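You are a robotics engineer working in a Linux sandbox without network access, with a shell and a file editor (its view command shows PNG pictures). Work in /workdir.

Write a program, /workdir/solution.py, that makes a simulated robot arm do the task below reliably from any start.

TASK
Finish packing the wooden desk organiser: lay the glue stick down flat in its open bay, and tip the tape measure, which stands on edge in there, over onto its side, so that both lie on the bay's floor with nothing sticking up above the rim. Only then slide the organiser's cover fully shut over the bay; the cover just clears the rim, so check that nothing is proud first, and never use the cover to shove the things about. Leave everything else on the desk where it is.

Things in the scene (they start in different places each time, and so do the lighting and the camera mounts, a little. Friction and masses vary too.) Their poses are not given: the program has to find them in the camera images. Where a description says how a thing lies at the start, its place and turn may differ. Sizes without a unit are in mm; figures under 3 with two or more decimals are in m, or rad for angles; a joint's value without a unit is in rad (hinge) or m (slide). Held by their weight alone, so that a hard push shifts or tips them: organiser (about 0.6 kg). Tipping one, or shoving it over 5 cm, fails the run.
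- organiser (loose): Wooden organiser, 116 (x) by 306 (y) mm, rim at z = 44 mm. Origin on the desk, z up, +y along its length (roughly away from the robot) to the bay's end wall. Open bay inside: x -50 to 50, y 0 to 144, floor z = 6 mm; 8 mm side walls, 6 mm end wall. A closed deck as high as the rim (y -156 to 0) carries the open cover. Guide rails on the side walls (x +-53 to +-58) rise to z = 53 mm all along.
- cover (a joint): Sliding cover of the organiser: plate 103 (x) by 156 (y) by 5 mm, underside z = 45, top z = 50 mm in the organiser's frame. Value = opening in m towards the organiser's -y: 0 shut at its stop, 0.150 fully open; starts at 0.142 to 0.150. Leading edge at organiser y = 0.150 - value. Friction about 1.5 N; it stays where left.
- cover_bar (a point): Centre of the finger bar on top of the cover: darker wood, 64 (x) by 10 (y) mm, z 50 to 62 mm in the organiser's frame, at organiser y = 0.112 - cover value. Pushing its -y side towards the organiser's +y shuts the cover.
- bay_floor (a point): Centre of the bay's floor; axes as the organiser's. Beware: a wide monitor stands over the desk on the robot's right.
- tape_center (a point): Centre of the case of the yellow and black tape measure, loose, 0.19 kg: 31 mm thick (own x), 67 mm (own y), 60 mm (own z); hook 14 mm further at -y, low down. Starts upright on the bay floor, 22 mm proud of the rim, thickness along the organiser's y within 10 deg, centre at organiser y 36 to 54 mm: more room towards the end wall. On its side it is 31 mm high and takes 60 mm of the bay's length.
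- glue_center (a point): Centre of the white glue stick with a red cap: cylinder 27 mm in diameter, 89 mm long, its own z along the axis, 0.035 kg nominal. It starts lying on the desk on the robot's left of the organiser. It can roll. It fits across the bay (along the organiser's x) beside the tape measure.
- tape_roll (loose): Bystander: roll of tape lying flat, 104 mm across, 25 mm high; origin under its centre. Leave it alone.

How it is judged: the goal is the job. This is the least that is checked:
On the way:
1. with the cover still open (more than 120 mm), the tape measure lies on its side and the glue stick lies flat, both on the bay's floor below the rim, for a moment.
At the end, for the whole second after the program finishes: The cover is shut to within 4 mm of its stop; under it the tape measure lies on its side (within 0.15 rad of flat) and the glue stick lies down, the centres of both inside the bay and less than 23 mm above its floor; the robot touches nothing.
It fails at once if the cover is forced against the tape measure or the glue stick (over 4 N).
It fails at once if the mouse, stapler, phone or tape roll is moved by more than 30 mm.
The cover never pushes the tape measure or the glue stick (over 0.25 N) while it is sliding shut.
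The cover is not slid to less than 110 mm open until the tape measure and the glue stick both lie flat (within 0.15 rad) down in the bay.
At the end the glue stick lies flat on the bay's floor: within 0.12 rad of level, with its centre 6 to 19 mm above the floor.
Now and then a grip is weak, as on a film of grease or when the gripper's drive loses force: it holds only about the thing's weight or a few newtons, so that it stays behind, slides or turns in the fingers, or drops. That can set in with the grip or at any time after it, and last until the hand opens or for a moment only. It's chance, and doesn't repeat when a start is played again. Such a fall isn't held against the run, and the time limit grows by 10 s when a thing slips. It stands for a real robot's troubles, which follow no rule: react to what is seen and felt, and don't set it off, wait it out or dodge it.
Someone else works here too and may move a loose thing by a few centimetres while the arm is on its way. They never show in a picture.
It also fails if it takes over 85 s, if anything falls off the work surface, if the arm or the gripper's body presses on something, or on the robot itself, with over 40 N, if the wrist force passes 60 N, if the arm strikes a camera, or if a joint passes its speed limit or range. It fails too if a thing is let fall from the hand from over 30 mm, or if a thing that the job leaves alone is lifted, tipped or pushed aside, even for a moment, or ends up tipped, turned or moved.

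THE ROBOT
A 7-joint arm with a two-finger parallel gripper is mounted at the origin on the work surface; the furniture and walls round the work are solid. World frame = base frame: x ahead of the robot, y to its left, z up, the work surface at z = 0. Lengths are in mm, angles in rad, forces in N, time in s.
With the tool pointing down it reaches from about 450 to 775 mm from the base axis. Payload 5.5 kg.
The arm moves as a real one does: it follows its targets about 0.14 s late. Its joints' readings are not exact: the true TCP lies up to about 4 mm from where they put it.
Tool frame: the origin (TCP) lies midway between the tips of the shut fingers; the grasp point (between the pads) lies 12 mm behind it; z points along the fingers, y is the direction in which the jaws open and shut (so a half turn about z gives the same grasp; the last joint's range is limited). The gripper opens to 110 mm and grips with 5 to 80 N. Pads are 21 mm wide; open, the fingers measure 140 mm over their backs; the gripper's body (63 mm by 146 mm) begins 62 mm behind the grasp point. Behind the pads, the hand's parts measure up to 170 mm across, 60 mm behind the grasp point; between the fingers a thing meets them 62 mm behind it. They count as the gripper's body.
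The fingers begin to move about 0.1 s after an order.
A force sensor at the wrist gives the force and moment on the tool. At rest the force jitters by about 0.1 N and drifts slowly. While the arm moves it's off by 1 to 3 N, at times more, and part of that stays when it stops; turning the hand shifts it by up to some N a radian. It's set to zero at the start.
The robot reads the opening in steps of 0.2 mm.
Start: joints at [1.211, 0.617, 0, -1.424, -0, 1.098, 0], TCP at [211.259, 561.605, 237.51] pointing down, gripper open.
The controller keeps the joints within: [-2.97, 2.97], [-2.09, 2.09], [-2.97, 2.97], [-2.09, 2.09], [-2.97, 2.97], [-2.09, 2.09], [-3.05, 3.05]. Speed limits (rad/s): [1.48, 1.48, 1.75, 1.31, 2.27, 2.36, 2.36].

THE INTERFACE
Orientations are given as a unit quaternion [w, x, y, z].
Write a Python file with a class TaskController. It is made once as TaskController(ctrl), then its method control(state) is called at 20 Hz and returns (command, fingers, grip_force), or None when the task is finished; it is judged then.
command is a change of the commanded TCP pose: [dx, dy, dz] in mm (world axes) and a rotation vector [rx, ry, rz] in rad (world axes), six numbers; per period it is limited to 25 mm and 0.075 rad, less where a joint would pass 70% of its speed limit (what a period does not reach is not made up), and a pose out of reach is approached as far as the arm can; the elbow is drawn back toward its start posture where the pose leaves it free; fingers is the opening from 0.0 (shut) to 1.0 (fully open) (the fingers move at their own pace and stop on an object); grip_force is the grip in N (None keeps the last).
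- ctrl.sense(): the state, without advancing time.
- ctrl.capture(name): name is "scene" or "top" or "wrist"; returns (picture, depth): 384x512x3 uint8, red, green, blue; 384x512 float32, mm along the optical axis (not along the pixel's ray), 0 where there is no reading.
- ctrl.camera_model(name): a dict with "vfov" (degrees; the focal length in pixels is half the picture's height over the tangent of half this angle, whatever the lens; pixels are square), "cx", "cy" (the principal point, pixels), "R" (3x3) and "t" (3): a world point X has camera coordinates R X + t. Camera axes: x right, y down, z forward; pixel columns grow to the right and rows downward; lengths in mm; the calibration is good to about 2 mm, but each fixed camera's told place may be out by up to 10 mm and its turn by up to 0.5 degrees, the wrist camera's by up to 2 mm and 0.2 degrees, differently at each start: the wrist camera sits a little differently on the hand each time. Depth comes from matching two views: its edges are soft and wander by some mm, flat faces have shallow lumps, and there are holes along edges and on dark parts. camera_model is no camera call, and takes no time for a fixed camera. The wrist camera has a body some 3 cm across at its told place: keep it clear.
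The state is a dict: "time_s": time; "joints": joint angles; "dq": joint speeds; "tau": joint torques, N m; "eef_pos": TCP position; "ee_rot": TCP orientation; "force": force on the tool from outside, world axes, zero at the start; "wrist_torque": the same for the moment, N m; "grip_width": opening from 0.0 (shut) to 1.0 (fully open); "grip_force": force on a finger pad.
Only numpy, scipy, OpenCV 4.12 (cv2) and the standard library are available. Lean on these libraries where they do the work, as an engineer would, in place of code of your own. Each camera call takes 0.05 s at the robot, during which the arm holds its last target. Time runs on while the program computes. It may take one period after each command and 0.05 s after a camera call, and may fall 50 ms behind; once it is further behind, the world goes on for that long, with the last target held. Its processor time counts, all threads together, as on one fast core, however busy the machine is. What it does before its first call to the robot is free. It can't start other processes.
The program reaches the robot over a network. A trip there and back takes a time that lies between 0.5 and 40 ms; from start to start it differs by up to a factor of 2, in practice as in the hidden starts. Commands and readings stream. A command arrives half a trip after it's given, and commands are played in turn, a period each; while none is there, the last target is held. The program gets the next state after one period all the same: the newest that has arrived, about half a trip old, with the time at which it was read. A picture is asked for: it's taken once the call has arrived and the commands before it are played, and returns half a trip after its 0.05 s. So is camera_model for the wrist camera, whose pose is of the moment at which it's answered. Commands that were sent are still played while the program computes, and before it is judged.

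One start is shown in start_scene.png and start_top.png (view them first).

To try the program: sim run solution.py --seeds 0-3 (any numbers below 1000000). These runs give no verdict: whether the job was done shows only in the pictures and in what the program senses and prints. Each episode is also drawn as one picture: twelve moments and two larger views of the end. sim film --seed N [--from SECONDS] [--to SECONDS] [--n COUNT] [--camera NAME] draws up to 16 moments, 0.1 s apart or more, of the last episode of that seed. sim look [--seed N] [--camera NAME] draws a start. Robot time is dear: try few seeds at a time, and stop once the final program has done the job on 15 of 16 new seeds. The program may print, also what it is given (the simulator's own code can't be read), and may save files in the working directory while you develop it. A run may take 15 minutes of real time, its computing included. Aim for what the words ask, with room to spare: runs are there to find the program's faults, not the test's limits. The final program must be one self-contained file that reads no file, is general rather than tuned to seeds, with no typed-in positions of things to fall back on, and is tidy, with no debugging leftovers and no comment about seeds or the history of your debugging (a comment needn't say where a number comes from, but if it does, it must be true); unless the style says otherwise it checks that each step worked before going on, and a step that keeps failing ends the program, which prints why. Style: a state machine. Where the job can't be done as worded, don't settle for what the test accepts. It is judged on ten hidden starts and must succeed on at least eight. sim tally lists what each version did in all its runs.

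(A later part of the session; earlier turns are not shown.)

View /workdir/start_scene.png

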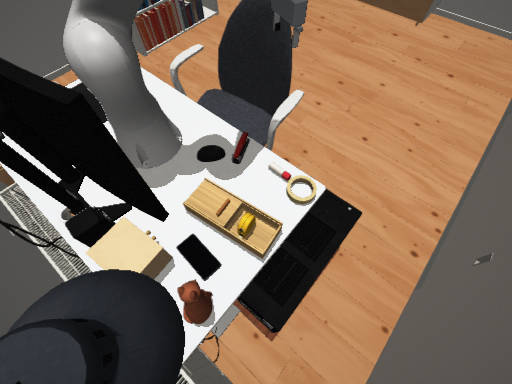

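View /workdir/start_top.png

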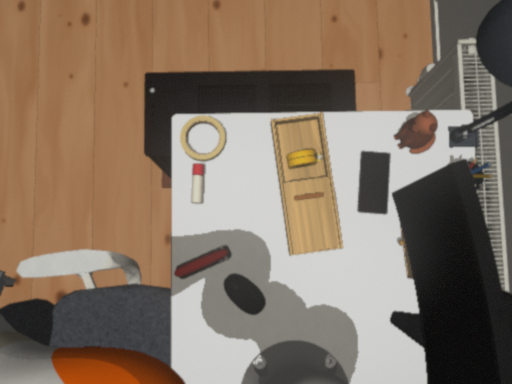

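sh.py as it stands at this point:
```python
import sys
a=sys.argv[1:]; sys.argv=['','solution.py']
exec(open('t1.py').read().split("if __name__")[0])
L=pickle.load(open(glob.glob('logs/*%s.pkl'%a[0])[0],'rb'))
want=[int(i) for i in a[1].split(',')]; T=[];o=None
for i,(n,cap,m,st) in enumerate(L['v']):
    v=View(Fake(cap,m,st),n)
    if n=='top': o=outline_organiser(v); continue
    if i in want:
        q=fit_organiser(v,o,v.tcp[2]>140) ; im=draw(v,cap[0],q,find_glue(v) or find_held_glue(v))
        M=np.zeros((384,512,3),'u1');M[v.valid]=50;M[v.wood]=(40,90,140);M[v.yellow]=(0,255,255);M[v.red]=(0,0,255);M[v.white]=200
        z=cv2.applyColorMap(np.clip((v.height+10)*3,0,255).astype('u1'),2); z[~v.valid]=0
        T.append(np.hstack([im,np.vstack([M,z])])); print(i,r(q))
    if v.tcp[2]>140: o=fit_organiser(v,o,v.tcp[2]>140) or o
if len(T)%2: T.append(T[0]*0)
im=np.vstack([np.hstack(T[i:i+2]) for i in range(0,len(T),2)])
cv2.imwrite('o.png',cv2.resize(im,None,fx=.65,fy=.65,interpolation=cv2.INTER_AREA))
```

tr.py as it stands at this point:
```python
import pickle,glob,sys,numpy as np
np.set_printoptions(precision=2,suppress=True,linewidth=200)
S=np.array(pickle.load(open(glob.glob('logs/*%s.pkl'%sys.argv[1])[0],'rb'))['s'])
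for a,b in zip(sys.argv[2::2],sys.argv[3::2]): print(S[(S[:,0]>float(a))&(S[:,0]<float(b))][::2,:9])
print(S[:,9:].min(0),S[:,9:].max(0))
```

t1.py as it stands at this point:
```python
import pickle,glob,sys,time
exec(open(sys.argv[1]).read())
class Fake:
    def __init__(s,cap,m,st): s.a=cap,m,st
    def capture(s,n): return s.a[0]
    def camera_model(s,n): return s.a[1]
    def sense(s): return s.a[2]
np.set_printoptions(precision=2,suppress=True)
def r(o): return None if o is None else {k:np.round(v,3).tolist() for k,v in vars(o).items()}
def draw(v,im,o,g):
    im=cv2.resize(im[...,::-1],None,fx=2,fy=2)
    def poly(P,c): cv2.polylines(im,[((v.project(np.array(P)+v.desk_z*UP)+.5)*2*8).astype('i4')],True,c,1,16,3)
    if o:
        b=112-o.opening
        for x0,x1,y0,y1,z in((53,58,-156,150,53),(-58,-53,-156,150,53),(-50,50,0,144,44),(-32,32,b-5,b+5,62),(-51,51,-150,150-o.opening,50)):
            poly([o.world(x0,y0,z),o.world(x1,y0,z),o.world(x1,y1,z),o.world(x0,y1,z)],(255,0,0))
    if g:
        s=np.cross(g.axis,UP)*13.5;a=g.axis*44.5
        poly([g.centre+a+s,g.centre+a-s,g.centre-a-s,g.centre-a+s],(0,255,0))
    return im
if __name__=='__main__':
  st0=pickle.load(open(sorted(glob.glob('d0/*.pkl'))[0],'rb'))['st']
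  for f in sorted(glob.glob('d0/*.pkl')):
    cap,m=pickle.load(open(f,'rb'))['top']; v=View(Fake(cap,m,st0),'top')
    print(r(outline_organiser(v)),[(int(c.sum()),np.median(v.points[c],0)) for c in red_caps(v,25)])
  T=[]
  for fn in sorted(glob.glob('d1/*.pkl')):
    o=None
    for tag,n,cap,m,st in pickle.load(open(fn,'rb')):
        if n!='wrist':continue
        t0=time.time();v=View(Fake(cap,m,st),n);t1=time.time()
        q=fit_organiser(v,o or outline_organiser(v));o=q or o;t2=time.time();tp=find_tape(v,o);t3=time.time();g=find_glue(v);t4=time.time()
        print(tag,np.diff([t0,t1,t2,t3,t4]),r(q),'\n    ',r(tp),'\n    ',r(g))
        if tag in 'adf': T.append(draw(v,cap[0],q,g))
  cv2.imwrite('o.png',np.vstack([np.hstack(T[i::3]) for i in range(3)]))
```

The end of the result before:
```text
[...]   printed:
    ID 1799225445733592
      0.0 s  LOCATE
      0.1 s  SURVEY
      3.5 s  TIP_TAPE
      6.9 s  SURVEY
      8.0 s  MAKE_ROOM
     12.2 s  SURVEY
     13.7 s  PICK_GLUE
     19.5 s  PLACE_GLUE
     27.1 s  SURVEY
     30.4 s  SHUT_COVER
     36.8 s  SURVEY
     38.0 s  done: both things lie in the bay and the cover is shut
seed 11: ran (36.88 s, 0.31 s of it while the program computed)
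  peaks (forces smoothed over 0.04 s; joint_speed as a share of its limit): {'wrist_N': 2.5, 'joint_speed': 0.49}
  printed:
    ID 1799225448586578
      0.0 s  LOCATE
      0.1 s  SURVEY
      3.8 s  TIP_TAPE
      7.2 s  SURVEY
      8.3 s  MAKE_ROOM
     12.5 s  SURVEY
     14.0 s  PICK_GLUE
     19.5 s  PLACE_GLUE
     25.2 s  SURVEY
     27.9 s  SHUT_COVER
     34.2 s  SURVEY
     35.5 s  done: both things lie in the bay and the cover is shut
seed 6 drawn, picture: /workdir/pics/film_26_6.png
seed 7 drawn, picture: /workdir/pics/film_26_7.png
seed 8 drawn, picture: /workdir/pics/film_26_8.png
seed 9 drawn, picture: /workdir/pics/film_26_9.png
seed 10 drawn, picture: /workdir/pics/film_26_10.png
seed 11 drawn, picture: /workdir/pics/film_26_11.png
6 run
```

```bash
cd /workdir; cat > pk.py <<'E'
import pickle,glob,sys,numpy as np,re
np.set_printoptions(precision=2,suppress=True,linewidth=200)
for i in re.findall(r'ID (\d+)',open('out.txt').read()):
    S=np.array(pickle.load(open('logs/%s.pkl'%i,'rb'))['s']); F=np.linalg.norm(S[:,4:7],axis=1);k=F.argmax()
    print(i,F.max().round(1),S[k,:9],'j4',S[:,12].min().round(3))
    if F.max()>7 and len(sys.argv)>1: print(S[k-5:k+6,:9])
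E
python3 pk.py 1; sed -n '/^seed 9: /,/^seed 11: /p' out.txt | cut -c1-200; python3 sh.py 268338 10,11,13,15,16,17
```

View /workdir/o.png

```text
1799225416104360 37.7 [30.02  0.61 42.45  9.96  0.41 -6.29 37.14 25.53 19.99] j4 -2.026
[[29.77  0.61 42.26 10.1   0.17 -7.28 31.19 25.53 19.98]
 [29.82  0.61 42.26 10.06  0.38 -7.76 30.72 25.53 19.98]
 [29.87  0.61 42.43 10.    0.4  -5.4  33.06 25.53 19.99]
 [29.92  0.61 42.45  9.97  0.22 -5.97 35.79 25.53 19.99]
 [29.97  0.61 42.45  9.96  0.04 -6.27 36.74 25.53 19.99]
 [30.02  0.61 42.45  9.96  0.41 -6.29 37.14 25.53 19.99]
 [30.07  0.57 42.29  9.57 -0.19 -1.17 -0.6  30.13  0.  ]
 [30.12  0.55 42.11  9.36 -0.31 -0.33 -0.06 32.    0.  ]
 [30.17  0.55 42.07  9.3  -0.14 -0.46 -0.11 32.68  0.  ]
 [30.22  0.55 42.06  9.28 -0.1  -0.38  0.28 32.85  0.  ]
 [30.27  0.55 42.06  9.27 -0.22 -0.32  0.07 33.02  0.  ]]
1799225416193025 11.0 [23.79 -0.08 43.56 10.08  1.08 -2.37 10.73 25.36 20.  ] j4 -2.026
[[23.54 -0.1  43.52 11.29 -0.05 -0.71 -0.41 25.36 20.  ]
 [23.59 -0.1  43.52 10.9  -0.02 -0.08 -0.28 25.36 20.  ]
 [23.64 -0.09 43.52 10.51 -0.   -0.2  -0.28 25.36 20.  ]
 [23.69 -0.08 43.53 10.21  0.75 -0.18  2.13 25.36 20.  ]
 [23.74 -0.07 43.55 10.1   0.83 -1.52  8.92 25.36 20.  ]
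 [23.79 -0.08 43.56 10.08  1.08 -2.37 10.73 25.36 20.  ]
 [23.84 -0.1  43.57  9.95  0.2  -0.2  -0.42 29.96  0.  ]
 [23.89 -0.09 43.54  9.88  0.07  0.17 -0.3  32.    0.  ]
 [23.94 -0.09 43.53  9.86  0.02  0.08 -0.24 32.68  0.  ]
 [23.99 -0.1  43.53  9.85  0.02  0.1  -0.28 32.85  0.  ]
 [24.04 -0.09 43.53  9.85  0.   -0.04 -0.19 33.02  0.  ]]
1799225416105443 17.6 [24.54  0.08 42.65 10.16  0.19 -3.39 17.28 25.36 20.  ] j4 -2.026
[[24.29  0.02 42.56 10.9  -0.01  0.54 -0.2  25.36 20.  ]
 [24.34  0.03 42.58 10.53  0.55  0.09  2.12 25.36 20.  ]
 [24.39  0.07 42.6  10.27  0.65 -1.21  8.39 25.36 20.  ]
 [24.44  0.07 42.63 10.19  0.2  -2.27 14.19 25.36 20.  ]
 [24.49  0.08 42.65 10.17  0.21 -3.07 16.3  25.36 20.  ]
 [24.54  0.08 42.65 10.16  0.19 -3.39 17.28 25.36 20.  ]
 [24.59  0.04 42.64  9.99  0.01 -0.07 -0.48 29.96  0.  ]
 [24.64  0.03 42.59  9.89  0.06  0.15  0.04 32.    0.  ]
 [24.69  0.02 42.58  9.86 -0.11  0.42  0.07 32.68  0.  ]
 [24.74  0.02 42.57  9.86  0.05  0.43 -0.14 32.85  0.  ]
 [24.79  0.02 42.57  9.85  0.05  0.32  0.1  33.02  0.  ]]
1799225416268338 43.7 [26.19 -0.01 40.09 10.8  -3.16 -9.33 42.6  25.53 19.99] j4 -2.043
[[25.94 -0.01 40.08 10.94 -2.04 -6.49 27.77 25.53 19.99]
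 [25.99 -0.01 40.08 10.92 -2.14 -6.72 29.63 25.53 19.99]
 [26.04 -0.01 40.08 10.9  -2.25 -7.35 32.57 25.53 19.99]
 [26.09 -0.01 40.08 10.86 -2.62 -8.16 36.19 25.53 19.99]
 [26.14 -0.01 40.09 10.82 -2.84 -8.67 40.01 25.53 19.99]
 [26.19 -0.01 40.09 10.8  -3.16 -9.33 42.6  25.53 19.99]
 [26.24  0.04 40.37 10.77 -1.52 -4.56 35.09 25.53 19.99]
 [26.29 -0.06 40.16 10.35 -0.24 -0.59 -0.59 29.96  0.  ]
 [26.34 -0.11 39.96 10.12  0.15 -0.16 -0.03 32.    0.  ]
 [26.39 -0.13 39.91 10.05  0.14 -0.09  0.13 32.68  0.  ]
 [26.44 -0.13 39.9  10.03  0.11  0.05  0.08 32.85  0.  ]]
1799225445733592 42.2 [26.6  -0.16 42.65  9.77  1.4  -2.3  42.15 25.36 20.  ] j4 -2.026
[[26.35 -0.17 42.67  9.78  1.35 -3.08 41.53 25.36 20.  ]
 [26.4  -0.17 42.68  9.78  1.43 -3.11 41.4  25.36 20.  ]
 [26.45 -0.17 42.67  9.78  1.39 -3.24 41.49 25.36 20.  ]
 [26.5  -0.17 42.67  9.78  1.34 -3.06 41.55 25.36 20.  ]
 [26.55 -0.16 42.67  9.78  1.32 -2.65 41.75 25.36 20.  ]
 [26.6  -0.16 42.65  9.77  1.4  -2.3  42.15 25.36 20.  ]
 [26.65 -0.17 42.68  9.69  1.36  0.53 35.08 25.36 19.99]
 [26.7  -0.17 42.65  9.67  1.7   0.72 36.33 25.36 19.99]
 [26.75 -0.16 42.64  9.67  1.23  0.98 36.33 25.36 20.  ]
 [26.8  -0.18 41.9   9.14  0.2  -0.74 -0.64 29.96  0.  ]
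 [26.85 -0.19 41.5   8.86  0.3  -0.51 -0.42 32.    0.  ]]
1799225448586578 3.4 [  2.8   -4.75  61.22 150.95   2.25   2.58   0.27 109.97   0.  ] j4 -2.035
seed 9: ran (53.78 s, 0.21 s of it while the program computed)
  peaks (forces smoothed over 0.04 s; joint_speed as a share of its limit): {'wrist_N': 41.9, 'joint_speed': 0.58}; upsets: ['glue_stick was moved 22 mm at 1.7 s']
  printed:
    ID 1799225416268338
      0.0 s  LOCATE
      0.1 s  SURVEY
            #1 fit_organiser {'x': 467.99, 'y': -75.78, 'yaw': 0.14, 'opening': 149.71}
            #1 find_tape {'centre': [-0.23, 51.5, 57.89], 'turn': 0.18, 'near': 33.84, 'far': 69.96, 'top': 66.37, 'middle': [-0.52, 60.6, 59.6], 'slope': [0.04, -0.65]}
      3.5 s  TIP_TAPE
            #2 fit_organiser {'x': 467.61, 'y': -75.67, 'yaw': 0.14, 'opening': 149.71}
            #2 find_tape {'centre': [-1.39, 50.91, 57.91], 'turn': 0.11, 'near': 34.58, 'far': 69.09, 'top': 66.46, 'middle': [-2.86, 57.85, 62.8], 'slope': [0.11, -0.32]}
      6.9 s  SURVEY
            #3 fit_organiser {'x': 467.6, 'y': -75.39, 'yaw': 0.14, 'opening': 149.54}
            #3 find_tape {'centre': [-3.46, 99.43, 31.75], 'turn': 0.16, 'near': 69.38, 'far': 129.7, 'top': 38.06, 'middle': [-2.2, 99.22, 36.84], 'slope': [-0.0, 0.01]}
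            #3 find_glue None
      8.0 s  MAKE_ROOM
            #4 fit_organiser {'x': 467.48, 'y': -75.58, 'yaw': 0.14, 'opening': 149.54}
     11.8 s  SURVEY
            #5 fit_organiser {'x': 467.55, 'y': -75.6, 'yaw': 0.14, 'opening': 149.73}
            #5 find_tape {'centre': [-1.02, 110.84, 31.64], 'turn': 0.08, 'near': 81.49, 'far': 140.75, 'top': 37.97, 'middle': [0.47, 110.13, 36.74], 'slope': [-0.01, 0.01]}
            #5 find_glue None
     13.3 s  PICK_GLUE
            #6 find_glue {'centre': [336.27, 223.81, 12.61], 'axis': [0.99, 0.14, 0.01]}
            #7 find_glue {'centre': [336.52, 224.38, 12.66], 'axis': [0.99, 0.15, 0.01]}
            #8 find_glue {'centre': [336.06, 223.7, 12.68], 'axis': [0.99, 0.14, 0.01]}
     20.2 s  PLACE_GLUE
            #9 find_held_glue {'centre': [336.28, 222.98, 87.45], 'axis': [0.99, 0.17, -0.0]}
            #10 fit_organiser {'x': 467.88, 'y': -74.18, 'yaw': 0.14, 'opening': 149.73}
            #10 find_tape {'centre': [0.64, 112.07, 29.07], 'turn': -0.0, 'near': 81.77, 'far': 142.44, 'top': 37.6, 'middle': [-8.85, 106.68, 36.47], 'slope': [0.02, 0.03]}
            #10 find_held_glue {'centre': [507.26, -69.38, 87.62], 'axis': [-0.14, 0.99, 0.01]}
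     26.6 s  SURVEY
            #11 fit_organiser {'x': 467.82, 'y': -75.78, 'yaw': 0.14, 'opening': 149.91}
            #11 find_tape {'centre': [-0.72, 111.35, 32.83], 'turn': 0.06, 'near': 82.27, 'far': 140.36, 'top': 38.02, 'middle': [0.5, 110.36, 36.77], 'slope': [-0.01, 0.0]}
            #11 find_glue {'centre': [509.51, -70.38, 18.49], 'axis': [-0.14, 0.99, 0.0]}
            #11 count_proud 0
     29.9 s  SHUT_COVER
            #12 fit_organiser {'x': 467.43, 'y': -74.88, 'yaw': 0.14, 'opening': 149.91}
            stopped 35.9 [ 0.12 95.45 56.81] [-2.79 -0.75  1.13]
     36.1 s  SURVEY
            #13 fit_organiser {'x': 482.81, 'y': -73.04, 'yaw': 0.15, 'opening': 14.23}
     37.4 s  the cover is still 14.2 mm open
     37.4 s  SHUT_COVER
            #14 fit_organiser {'x': 482.21, 'y': -72.7, 'yaw': 0.14, 'opening': 14.23}
            stopped 39.4583 [ 0.07 81.83 53.6 ] [-1.91 -0.92  2.95]
     39.9 s  SURVEY
            #15 fit_organiser {'x': 489.51, 'y': -71.95, 'yaw': 0.15, 'opening': 17.93}
     41.2 s  the cover is still 17.9 mm open
     41.2 s  SHUT_COVER
            #16 fit_organiser {'x': 489.19, 'y': -72.09, 'yaw': 0.15, 'opening': 17.93}
            stopped 44.5083 [ 0.02 96.37 53.53] [-3.36 -1.23  3.44]
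     44.8 s  SURVEY
            #17 fit_organiser {'x': 508.55, 'y': -69.36, 'yaw': 0.15, 'opening': 17.85}
     46.0 s  the cover is still 17.8 mm open
     46.0 s  SHUT_COVER
            #18 fit_organiser {'x': 507.86, 'y': -69.19, 'yaw': 0.15, 'opening': 17.85}
     49.6 s  SURVEY
            #19 fit_organiser {'x': 534.98, 'y': -65.6, 'yaw': 0.15, 'opening': 25.12}
            #20 fit_organiser {'x': 510.12, 'y': -68.76, 'yaw': 0.14, 'opening': 0.2}
            #21 fit_organiser {'x': 510.37, 'y': -69.28, 'yaw': 0.15, 'opening': 0.57}
     52.4 s  done: both things lie in the bay and the cover is shut
seed 10: ran (39.43 s, 0.34 s of it while the program computed)
  peaks (forces smoothed over 0.04 s; joint_speed as a share of its limit): {'wrist_N': 41.97, 'joint_speed': 0.54}
  printed:
    ID 1799225445733592
      0.0 s  LOCATE
      0.1 s  SURVEY
            #1 fit_organiser {'x': 468.93, 'y': -53.51, 'yaw': -0.17, 'opening': 146.22}
            #1 find_tape {'centre': [-1.82, 37.2, 57.94], 'turn': 0.03, 'near': 20.61, 'far': 53.77, 'top': 66.44, 'middle': [-1.95, 46.72, 58.95], 'slope': [-0.0, -0.76]}
      3.5 s  TIP_TAPE
            #2 fit_organiser {'x': 468.35, 'y': -53.31, 'yaw': -0.17, 'opening': 146.22}
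            #2 find_tape {'centre': [-1.73, 37.5, 57.98], 'turn': 0.11, 'near': 20.78, 'far': 54.54, 'top': 66.47, 'middle': [-2.0, 42.94, 63.76], 'slope': [0.02, -0.2]}
      6.9 s  SURVEY
            #3 fit_organiser {'x': 468.2, 'y': -52.98, 'yaw': -0.18, 'opening': 145.96}
            #3 find_tape {'centre': [-2.87, 86.86, 30.06], 'turn': 0.12, 'near': 55.33, 'far': 118.09, 'top': 37.87, 'middle': [-2.19, 87.15, 36.62], 'slope': [-0.0, 0.01]}
            #3 find_glue None
      8.0 s  MAKE_ROOM
            #4 fit_organiser {'x': 468.48, 'y': -53.46, 'yaw': -0.17, 'opening': 145.96}
     12.2 s  SURVEY
            #5 fit_organiser {'x': 468.24, 'y': -53.14, 'yaw': -0.17, 'opening': 145.86}
            #5 find_tape {'centre': [-1.15, 107.03, 30.3], 'turn': 0.03, 'near': 77.2, 'far': 137.31, 'top': 37.95, 'middle': [-0.41, 106.84, 36.69], 'slope': [-0.0, 0.01]}
            #5 find_glue None
     13.7 s  PICK_GLUE
            #6 find_glue {'centre': [446.21, 156.79, 12.59], 'axis': [1.0, 0.03, 0.01]}
            #7 find_glue {'centre': [445.9, 156.2, 12.54], 'axis': [1.0, 0.04, 0.01]}
     19.5 s  PLACE_GLUE
            #8 find_held_glue {'centre': [445.84, 157.86, 87.94], 'axis': [1.0, 0.02, 0.01]}
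            #9 fit_organiser {'x': 467.72, 'y': -55.79, 'yaw': -0.17, 'opening': 145.86}
            #9 find_tape {'centre': [-1.29, 108.03, 29.27], 'turn': 0.11, 'near': 77.63, 'far': 138.6, 'top': 37.65, 'middle': [-11.92, 104.4, 36.48], 'slope': [0.04, 0.01]}
            #9 find_held_glue {'centre': [507.95, -59.81, 88.34], 'axis': [0.18, 0.98, 0.0]}
     27.1 s  SURVEY
            #10 fit_organiser {'x': 468.49, 'y': -53.44, 'yaw': -0.17, 'opening': 145.88}
            #10 find_tape {'centre': [-1.5, 106.76, 30.28], 'turn': 0.07, 'near': 77.39, 'far': 136.7, 'top': 37.91, 'middle': [-0.49, 106.66, 36.71], 'slope': [-0.0, 0.01]}
            #10 find_glue {'centre': [509.75, -61.04, 18.59], 'axis': [0.16, 0.99, 0.01]}
            #10 count_proud 0
     30.4 s  SHUT_COVER
            #11 fit_organiser {'x': 469.05, 'y': -53.06, 'yaw': -0.17, 'opening': 145.88}
     36.8 s  SURVEY
            #12 fit_organiser {'x': 470.0, 'y': -53.4, 'yaw': -0.17, 'opening': 0.5}
     38.0 s  done: both things lie in the bay and the cover is shut
seed 11: ran (36.88 s, 0.31 s of it while the program computed)
10 {'x': 467.883, 'y': -74.184, 'yaw': 0.141, 'opening': 149.729}
11 {'x': 467.819, 'y': -75.769, 'yaw': 0.145, 'opening': 149.908}
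13 {'x': 468.945, 'y': -75.268, 'yaw': 0.149, 'opening': 0.483}
15 {'x': 471.874, 'y': -74.509, 'yaw': 0.146, 'opening': 0.344}
16 {'x': 471.661, 'y': -74.792, 'yaw': 0.148, 'opening': 0.344}
17 {'x': 491.165, 'y': -72.093, 'yaw': 0.15, 'opening': 0.644}
```

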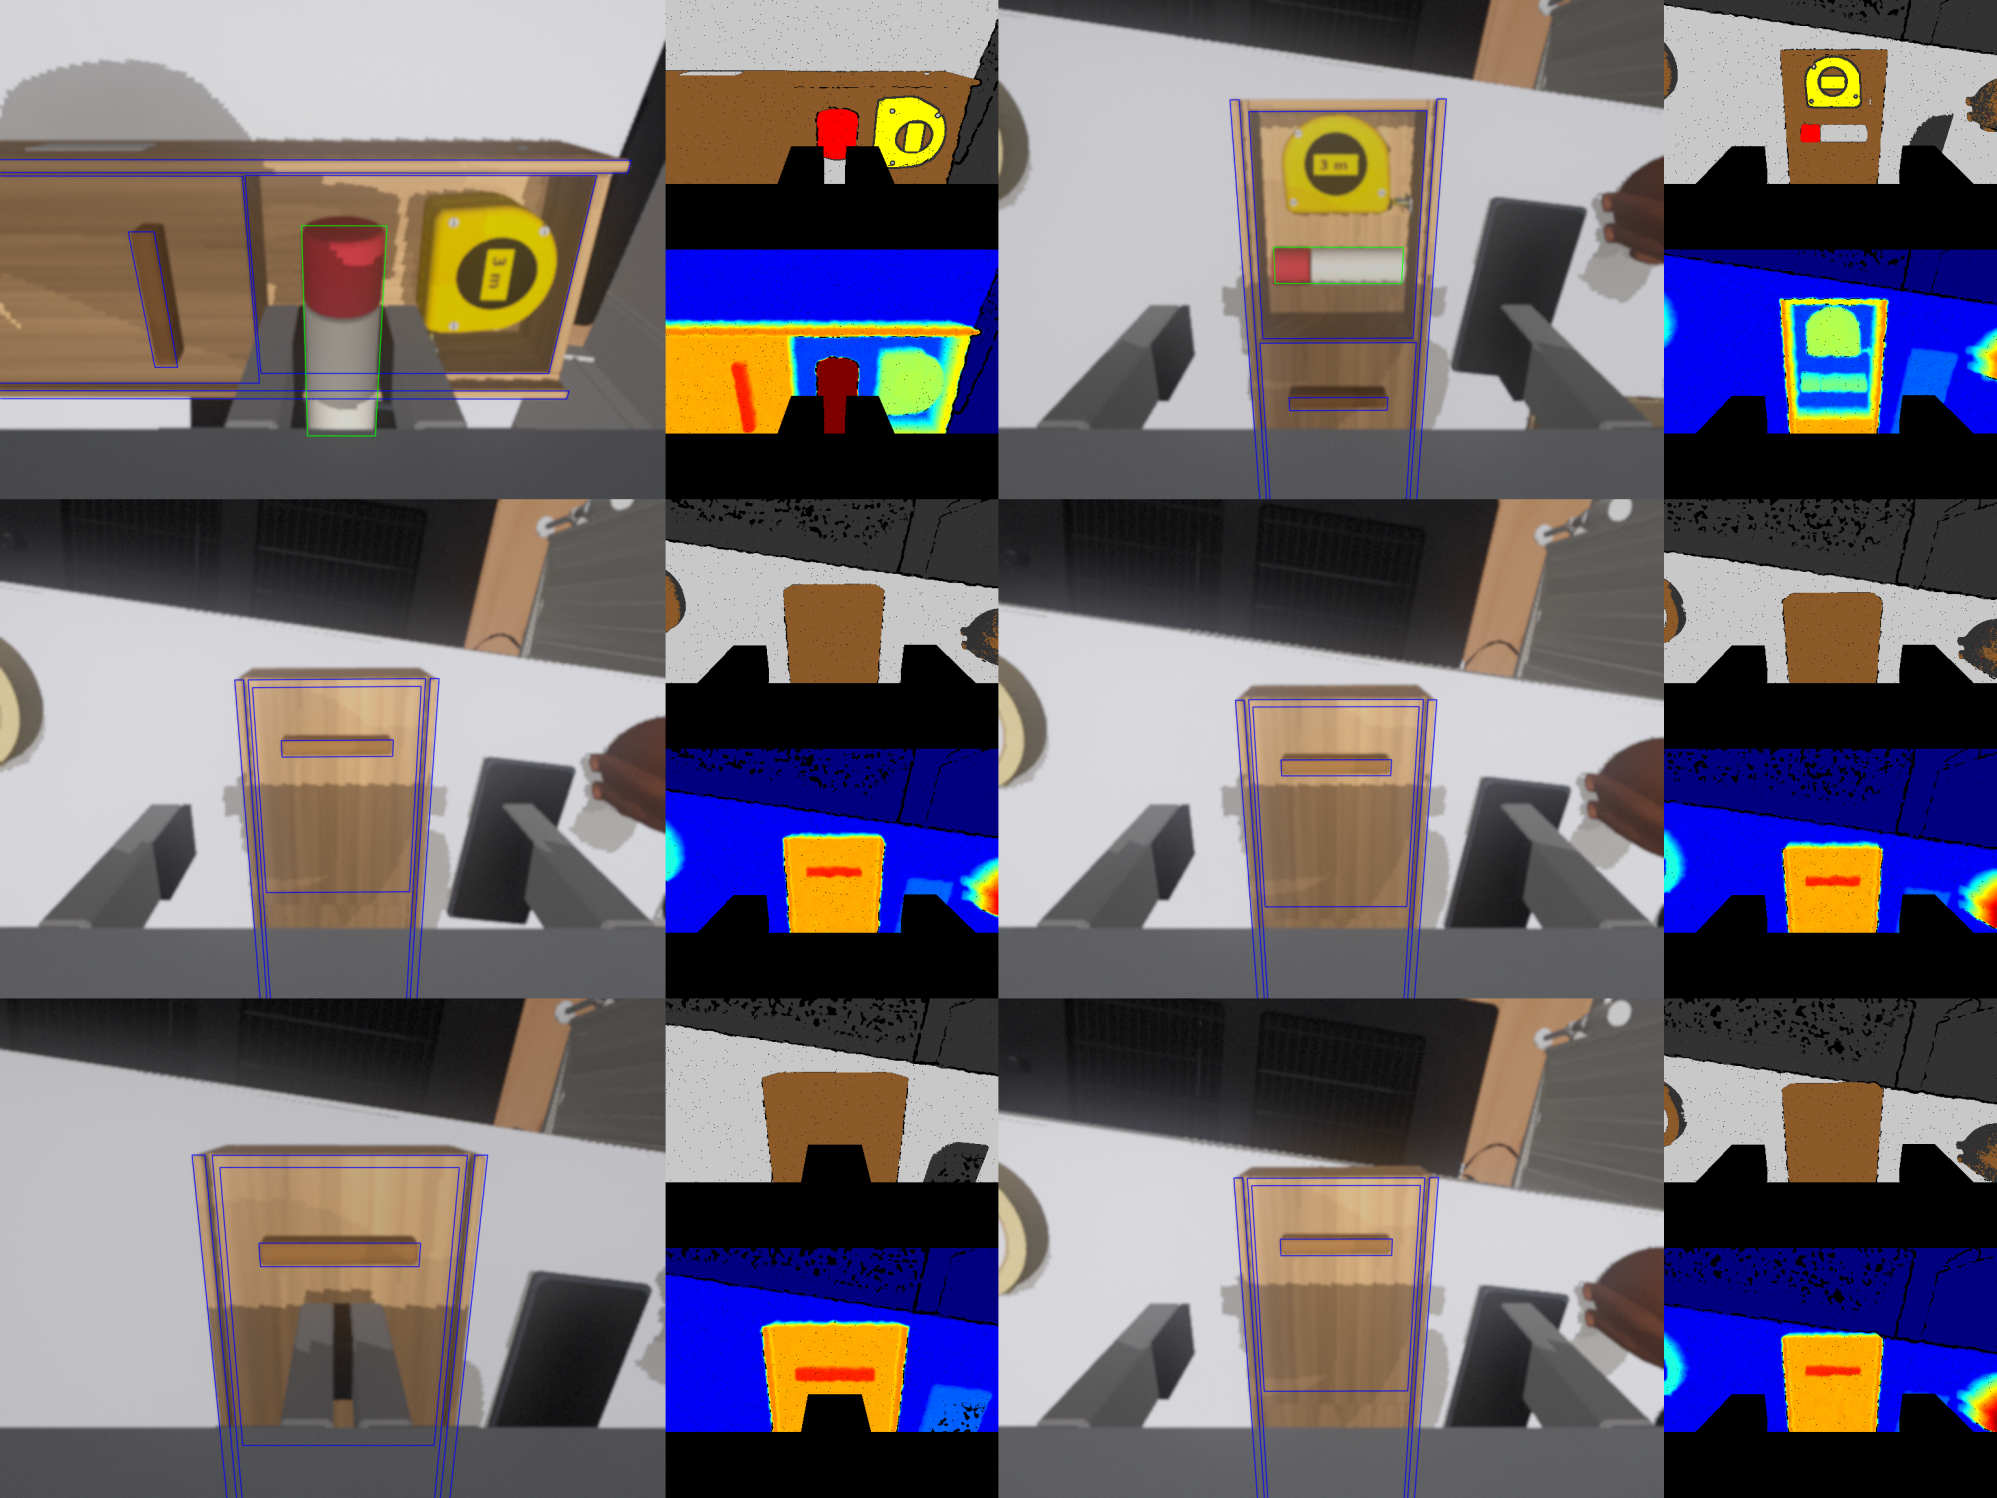

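```bash
cd /workdir; python3 tr.py 104360 17 19.4;  sed -n '/^seed 6: /,/^seed 7: /p' out.txt | grep glue| cut -c1-200
cat > st.py <<'E'
import sys
a=sys.argv[1:]; sys.argv=['','solution.py']
exec(open('t1.py').read().split("if __name__")[0])
for f in sorted(glob.glob('logs/*.pkl')):
  L=pickle.load(open(f,'rb'));o=None;out=[];ys=[];ws=[];gs=[];rs=[];gv=[]
  for i,(n,cap,m,st) in enumerate(L['v']):
    v=View(Fake(cap,m,st),n)
    if n=='top': o=outline_organiser(v); continue
    if v.tcp[2]>140:
        o=outline_organiser(v) or o
        q=fit_organiser(v,o,True)
        if q: out.append('%.1f/%.1f/%.1f'%(*q.local(o.world(0,0,0))[:2],q.opening))
        else: out.append('None')
  print(f[-10:],out)
E
python3 st.py
```

```text
[[  17.05 -270.11  -22.63   29.16    0.81   -0.07    0.19   46.98    0.  ]
 [  17.15 -270.11  -22.64   25.83    0.09    0.23   -0.04   46.98    0.  ]
 [  17.25 -270.11  -22.64   22.48    0.09    0.06    0.24   46.98    0.  ]
 [  17.35 -270.11  -22.64   19.12   -0.08   -0.16   -0.18   46.98    0.  ]
 [  17.45 -270.11  -22.64   15.77    0.26   -0.1    -0.36   46.98    0.  ]
 [  17.55 -270.11  -22.65   12.41    0.14    0.65   -0.34   46.98    0.  ]
 [  17.65 -270.1   -22.64    9.05    0.28   -0.28   -0.18   46.98    0.  ]
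 [  17.75 -270.09  -22.68    6.05    0.41    0.59   -0.42   46.98    0.  ]
 [  17.85 -270.08  -22.69    4.87    0.29    0.09   -0.24   46.98    0.  ]
 [  17.95 -270.09  -22.67    4.58    0.17    0.15    0.1    46.98    0.  ]
 [  18.05 -270.1   -22.65    4.52    0.06    0.36    0.1    25.53   20.  ]
 [  18.15 -270.1   -22.65    4.51    0.24    0.21    0.6    25.53   19.97]
 [  18.25 -270.1   -22.65    4.51    0.33    0.15    0.09   25.53   11.21]
 [  18.35 -270.1   -22.65    4.5     0.25    0.26    0.41   25.7     3.47]
 [  18.45 -270.1   -22.65    4.5     0.5     0.04    0.38   25.7     3.4 ]
 [  18.55 -270.08  -22.69    4.82    0.21    0.49   -1.18   25.7     3.4 ]
 [  18.65 -270.05  -22.76    8.1     0.5     0.6    -1.75   25.7     3.4 ]
 [  18.75 -270.06  -22.73   16.13    0.03    0.43    0.79   24.51    3.4 ]
 [  18.85 -270.13  -22.57   26.88   -0.04   -0.31    0.34    6.81    0.  ]
 [  18.95 -270.12  -22.58   38.23   -0.06   -0.2     0.07    0.85    0.  ]
 [  19.05 -270.15  -22.58   49.79   -1.18   -0.23   -0.2     0.51    0.  ]
 [  19.15 -270.14  -22.57   61.38    1.02   -1.06    0.12    0.51    0.  ]
 [  19.25 -270.18  -22.52   71.59    0.24   -0.56    0.21    0.51    0.  ]
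 [  19.35 -270.18  -22.53   77.85    0.48    0.33    0.36    0.51    0.  ]]
[-0.31  0.38 -0.31 -2.03 -0.31  0.5  -1.54] [ 1.21  0.86  0.29 -1.42  0.23  1.1   0.45]
            #3 find_glue None
            #5 find_glue None
            #6 find_glue {'centre': [452.21, 222.4, 12.47], 'axis': [0.99, 0.15, 0.01]}
            #7 find_glue {'centre': [452.29, 222.03, 12.55], 'axis': [0.99, 0.14, 0.01]}
     19.2 s  the glue stick has slipped out
            #8 find_glue {'centre': [451.97, 222.2, 12.43], 'axis': [0.99, 0.14, 0.01]}
            #9 find_glue {'centre': [452.17, 221.83, 12.6], 'axis': [0.99, 0.15, 0.01]}
            #10 find_held_glue {'centre': [452.37, 221.15, 88.11], 'axis': [0.99, 0.15, 0.01]}
            #11 find_held_glue {'centre': [501.99, -50.55, 88.42], 'axis': [0.04, 1.0, 0.01]}
            #12 find_glue {'centre': [502.99, -51.24, 18.59], 'axis': [0.06, 1.0, 0.01]}
023946.pkl ['0.8/-0.7/148.1', '0.5/-1.0/148.3', '1.1/-0.4/148.2', '0.7/-7.8/7.1']
024511.pkl ['0.1/-1.4/143.9', '-0.3/-1.6/144.0', '-0.2/-1.5/143.9', '-0.5/-1.5/143.9', '0.4/0.0/143.3', '0.0/-5.2/0.4', '0.2/-5.2/0.3']
104360.pkl ['0.0/-0.4/144.5', '-0.3/-0.5/144.2', '0.4/-0.6/144.5', '0.3/-0.3/144.4', '0.6/-0.7/0.5']
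105443.pkl ['0.5/0.1/148.0', '1.0/0.4/147.4', '-0.3/0.2/147.6', '0.2/0.1/147.4', '0.2/-0.9/0.6']
193025.pkl ['-0.6/-0.8/144.9', '0.0/-0.5/144.9', '-0.1/-0.9/145.0', '-0.3/-1.0/145.2', '-1.2/-1.0/0.1']
268338.pkl ['-0.6/-0.0/149.7', '0.6/0.0/149.5', '0.1/0.1/149.7', '0.1/-0.3/149.9', '0.4/-39.5/38.2', '0.7/-4.5/0.3', '0.1/-24.0/0.6', '-0.2/-43.3/0.5', '0.8/-43.2/0.2', '0.1/-43.4/0.6']
733592.pkl ['-0.0/-0.2/146.2', '-0.5/0.4/145.9', '-0.2/-0.3/145.9', '-0.0/0.4/145.9', '0.2/-1.1/0.5']
586578.pkl ['0.5/-0.1/142.2', '0.1/-1.4/143.3', '0.2/-1.2/143.4', '0.3/-1.0/143.6', '0.2/-1.1/143.2', '0.7/-1.0/-0.3']
```

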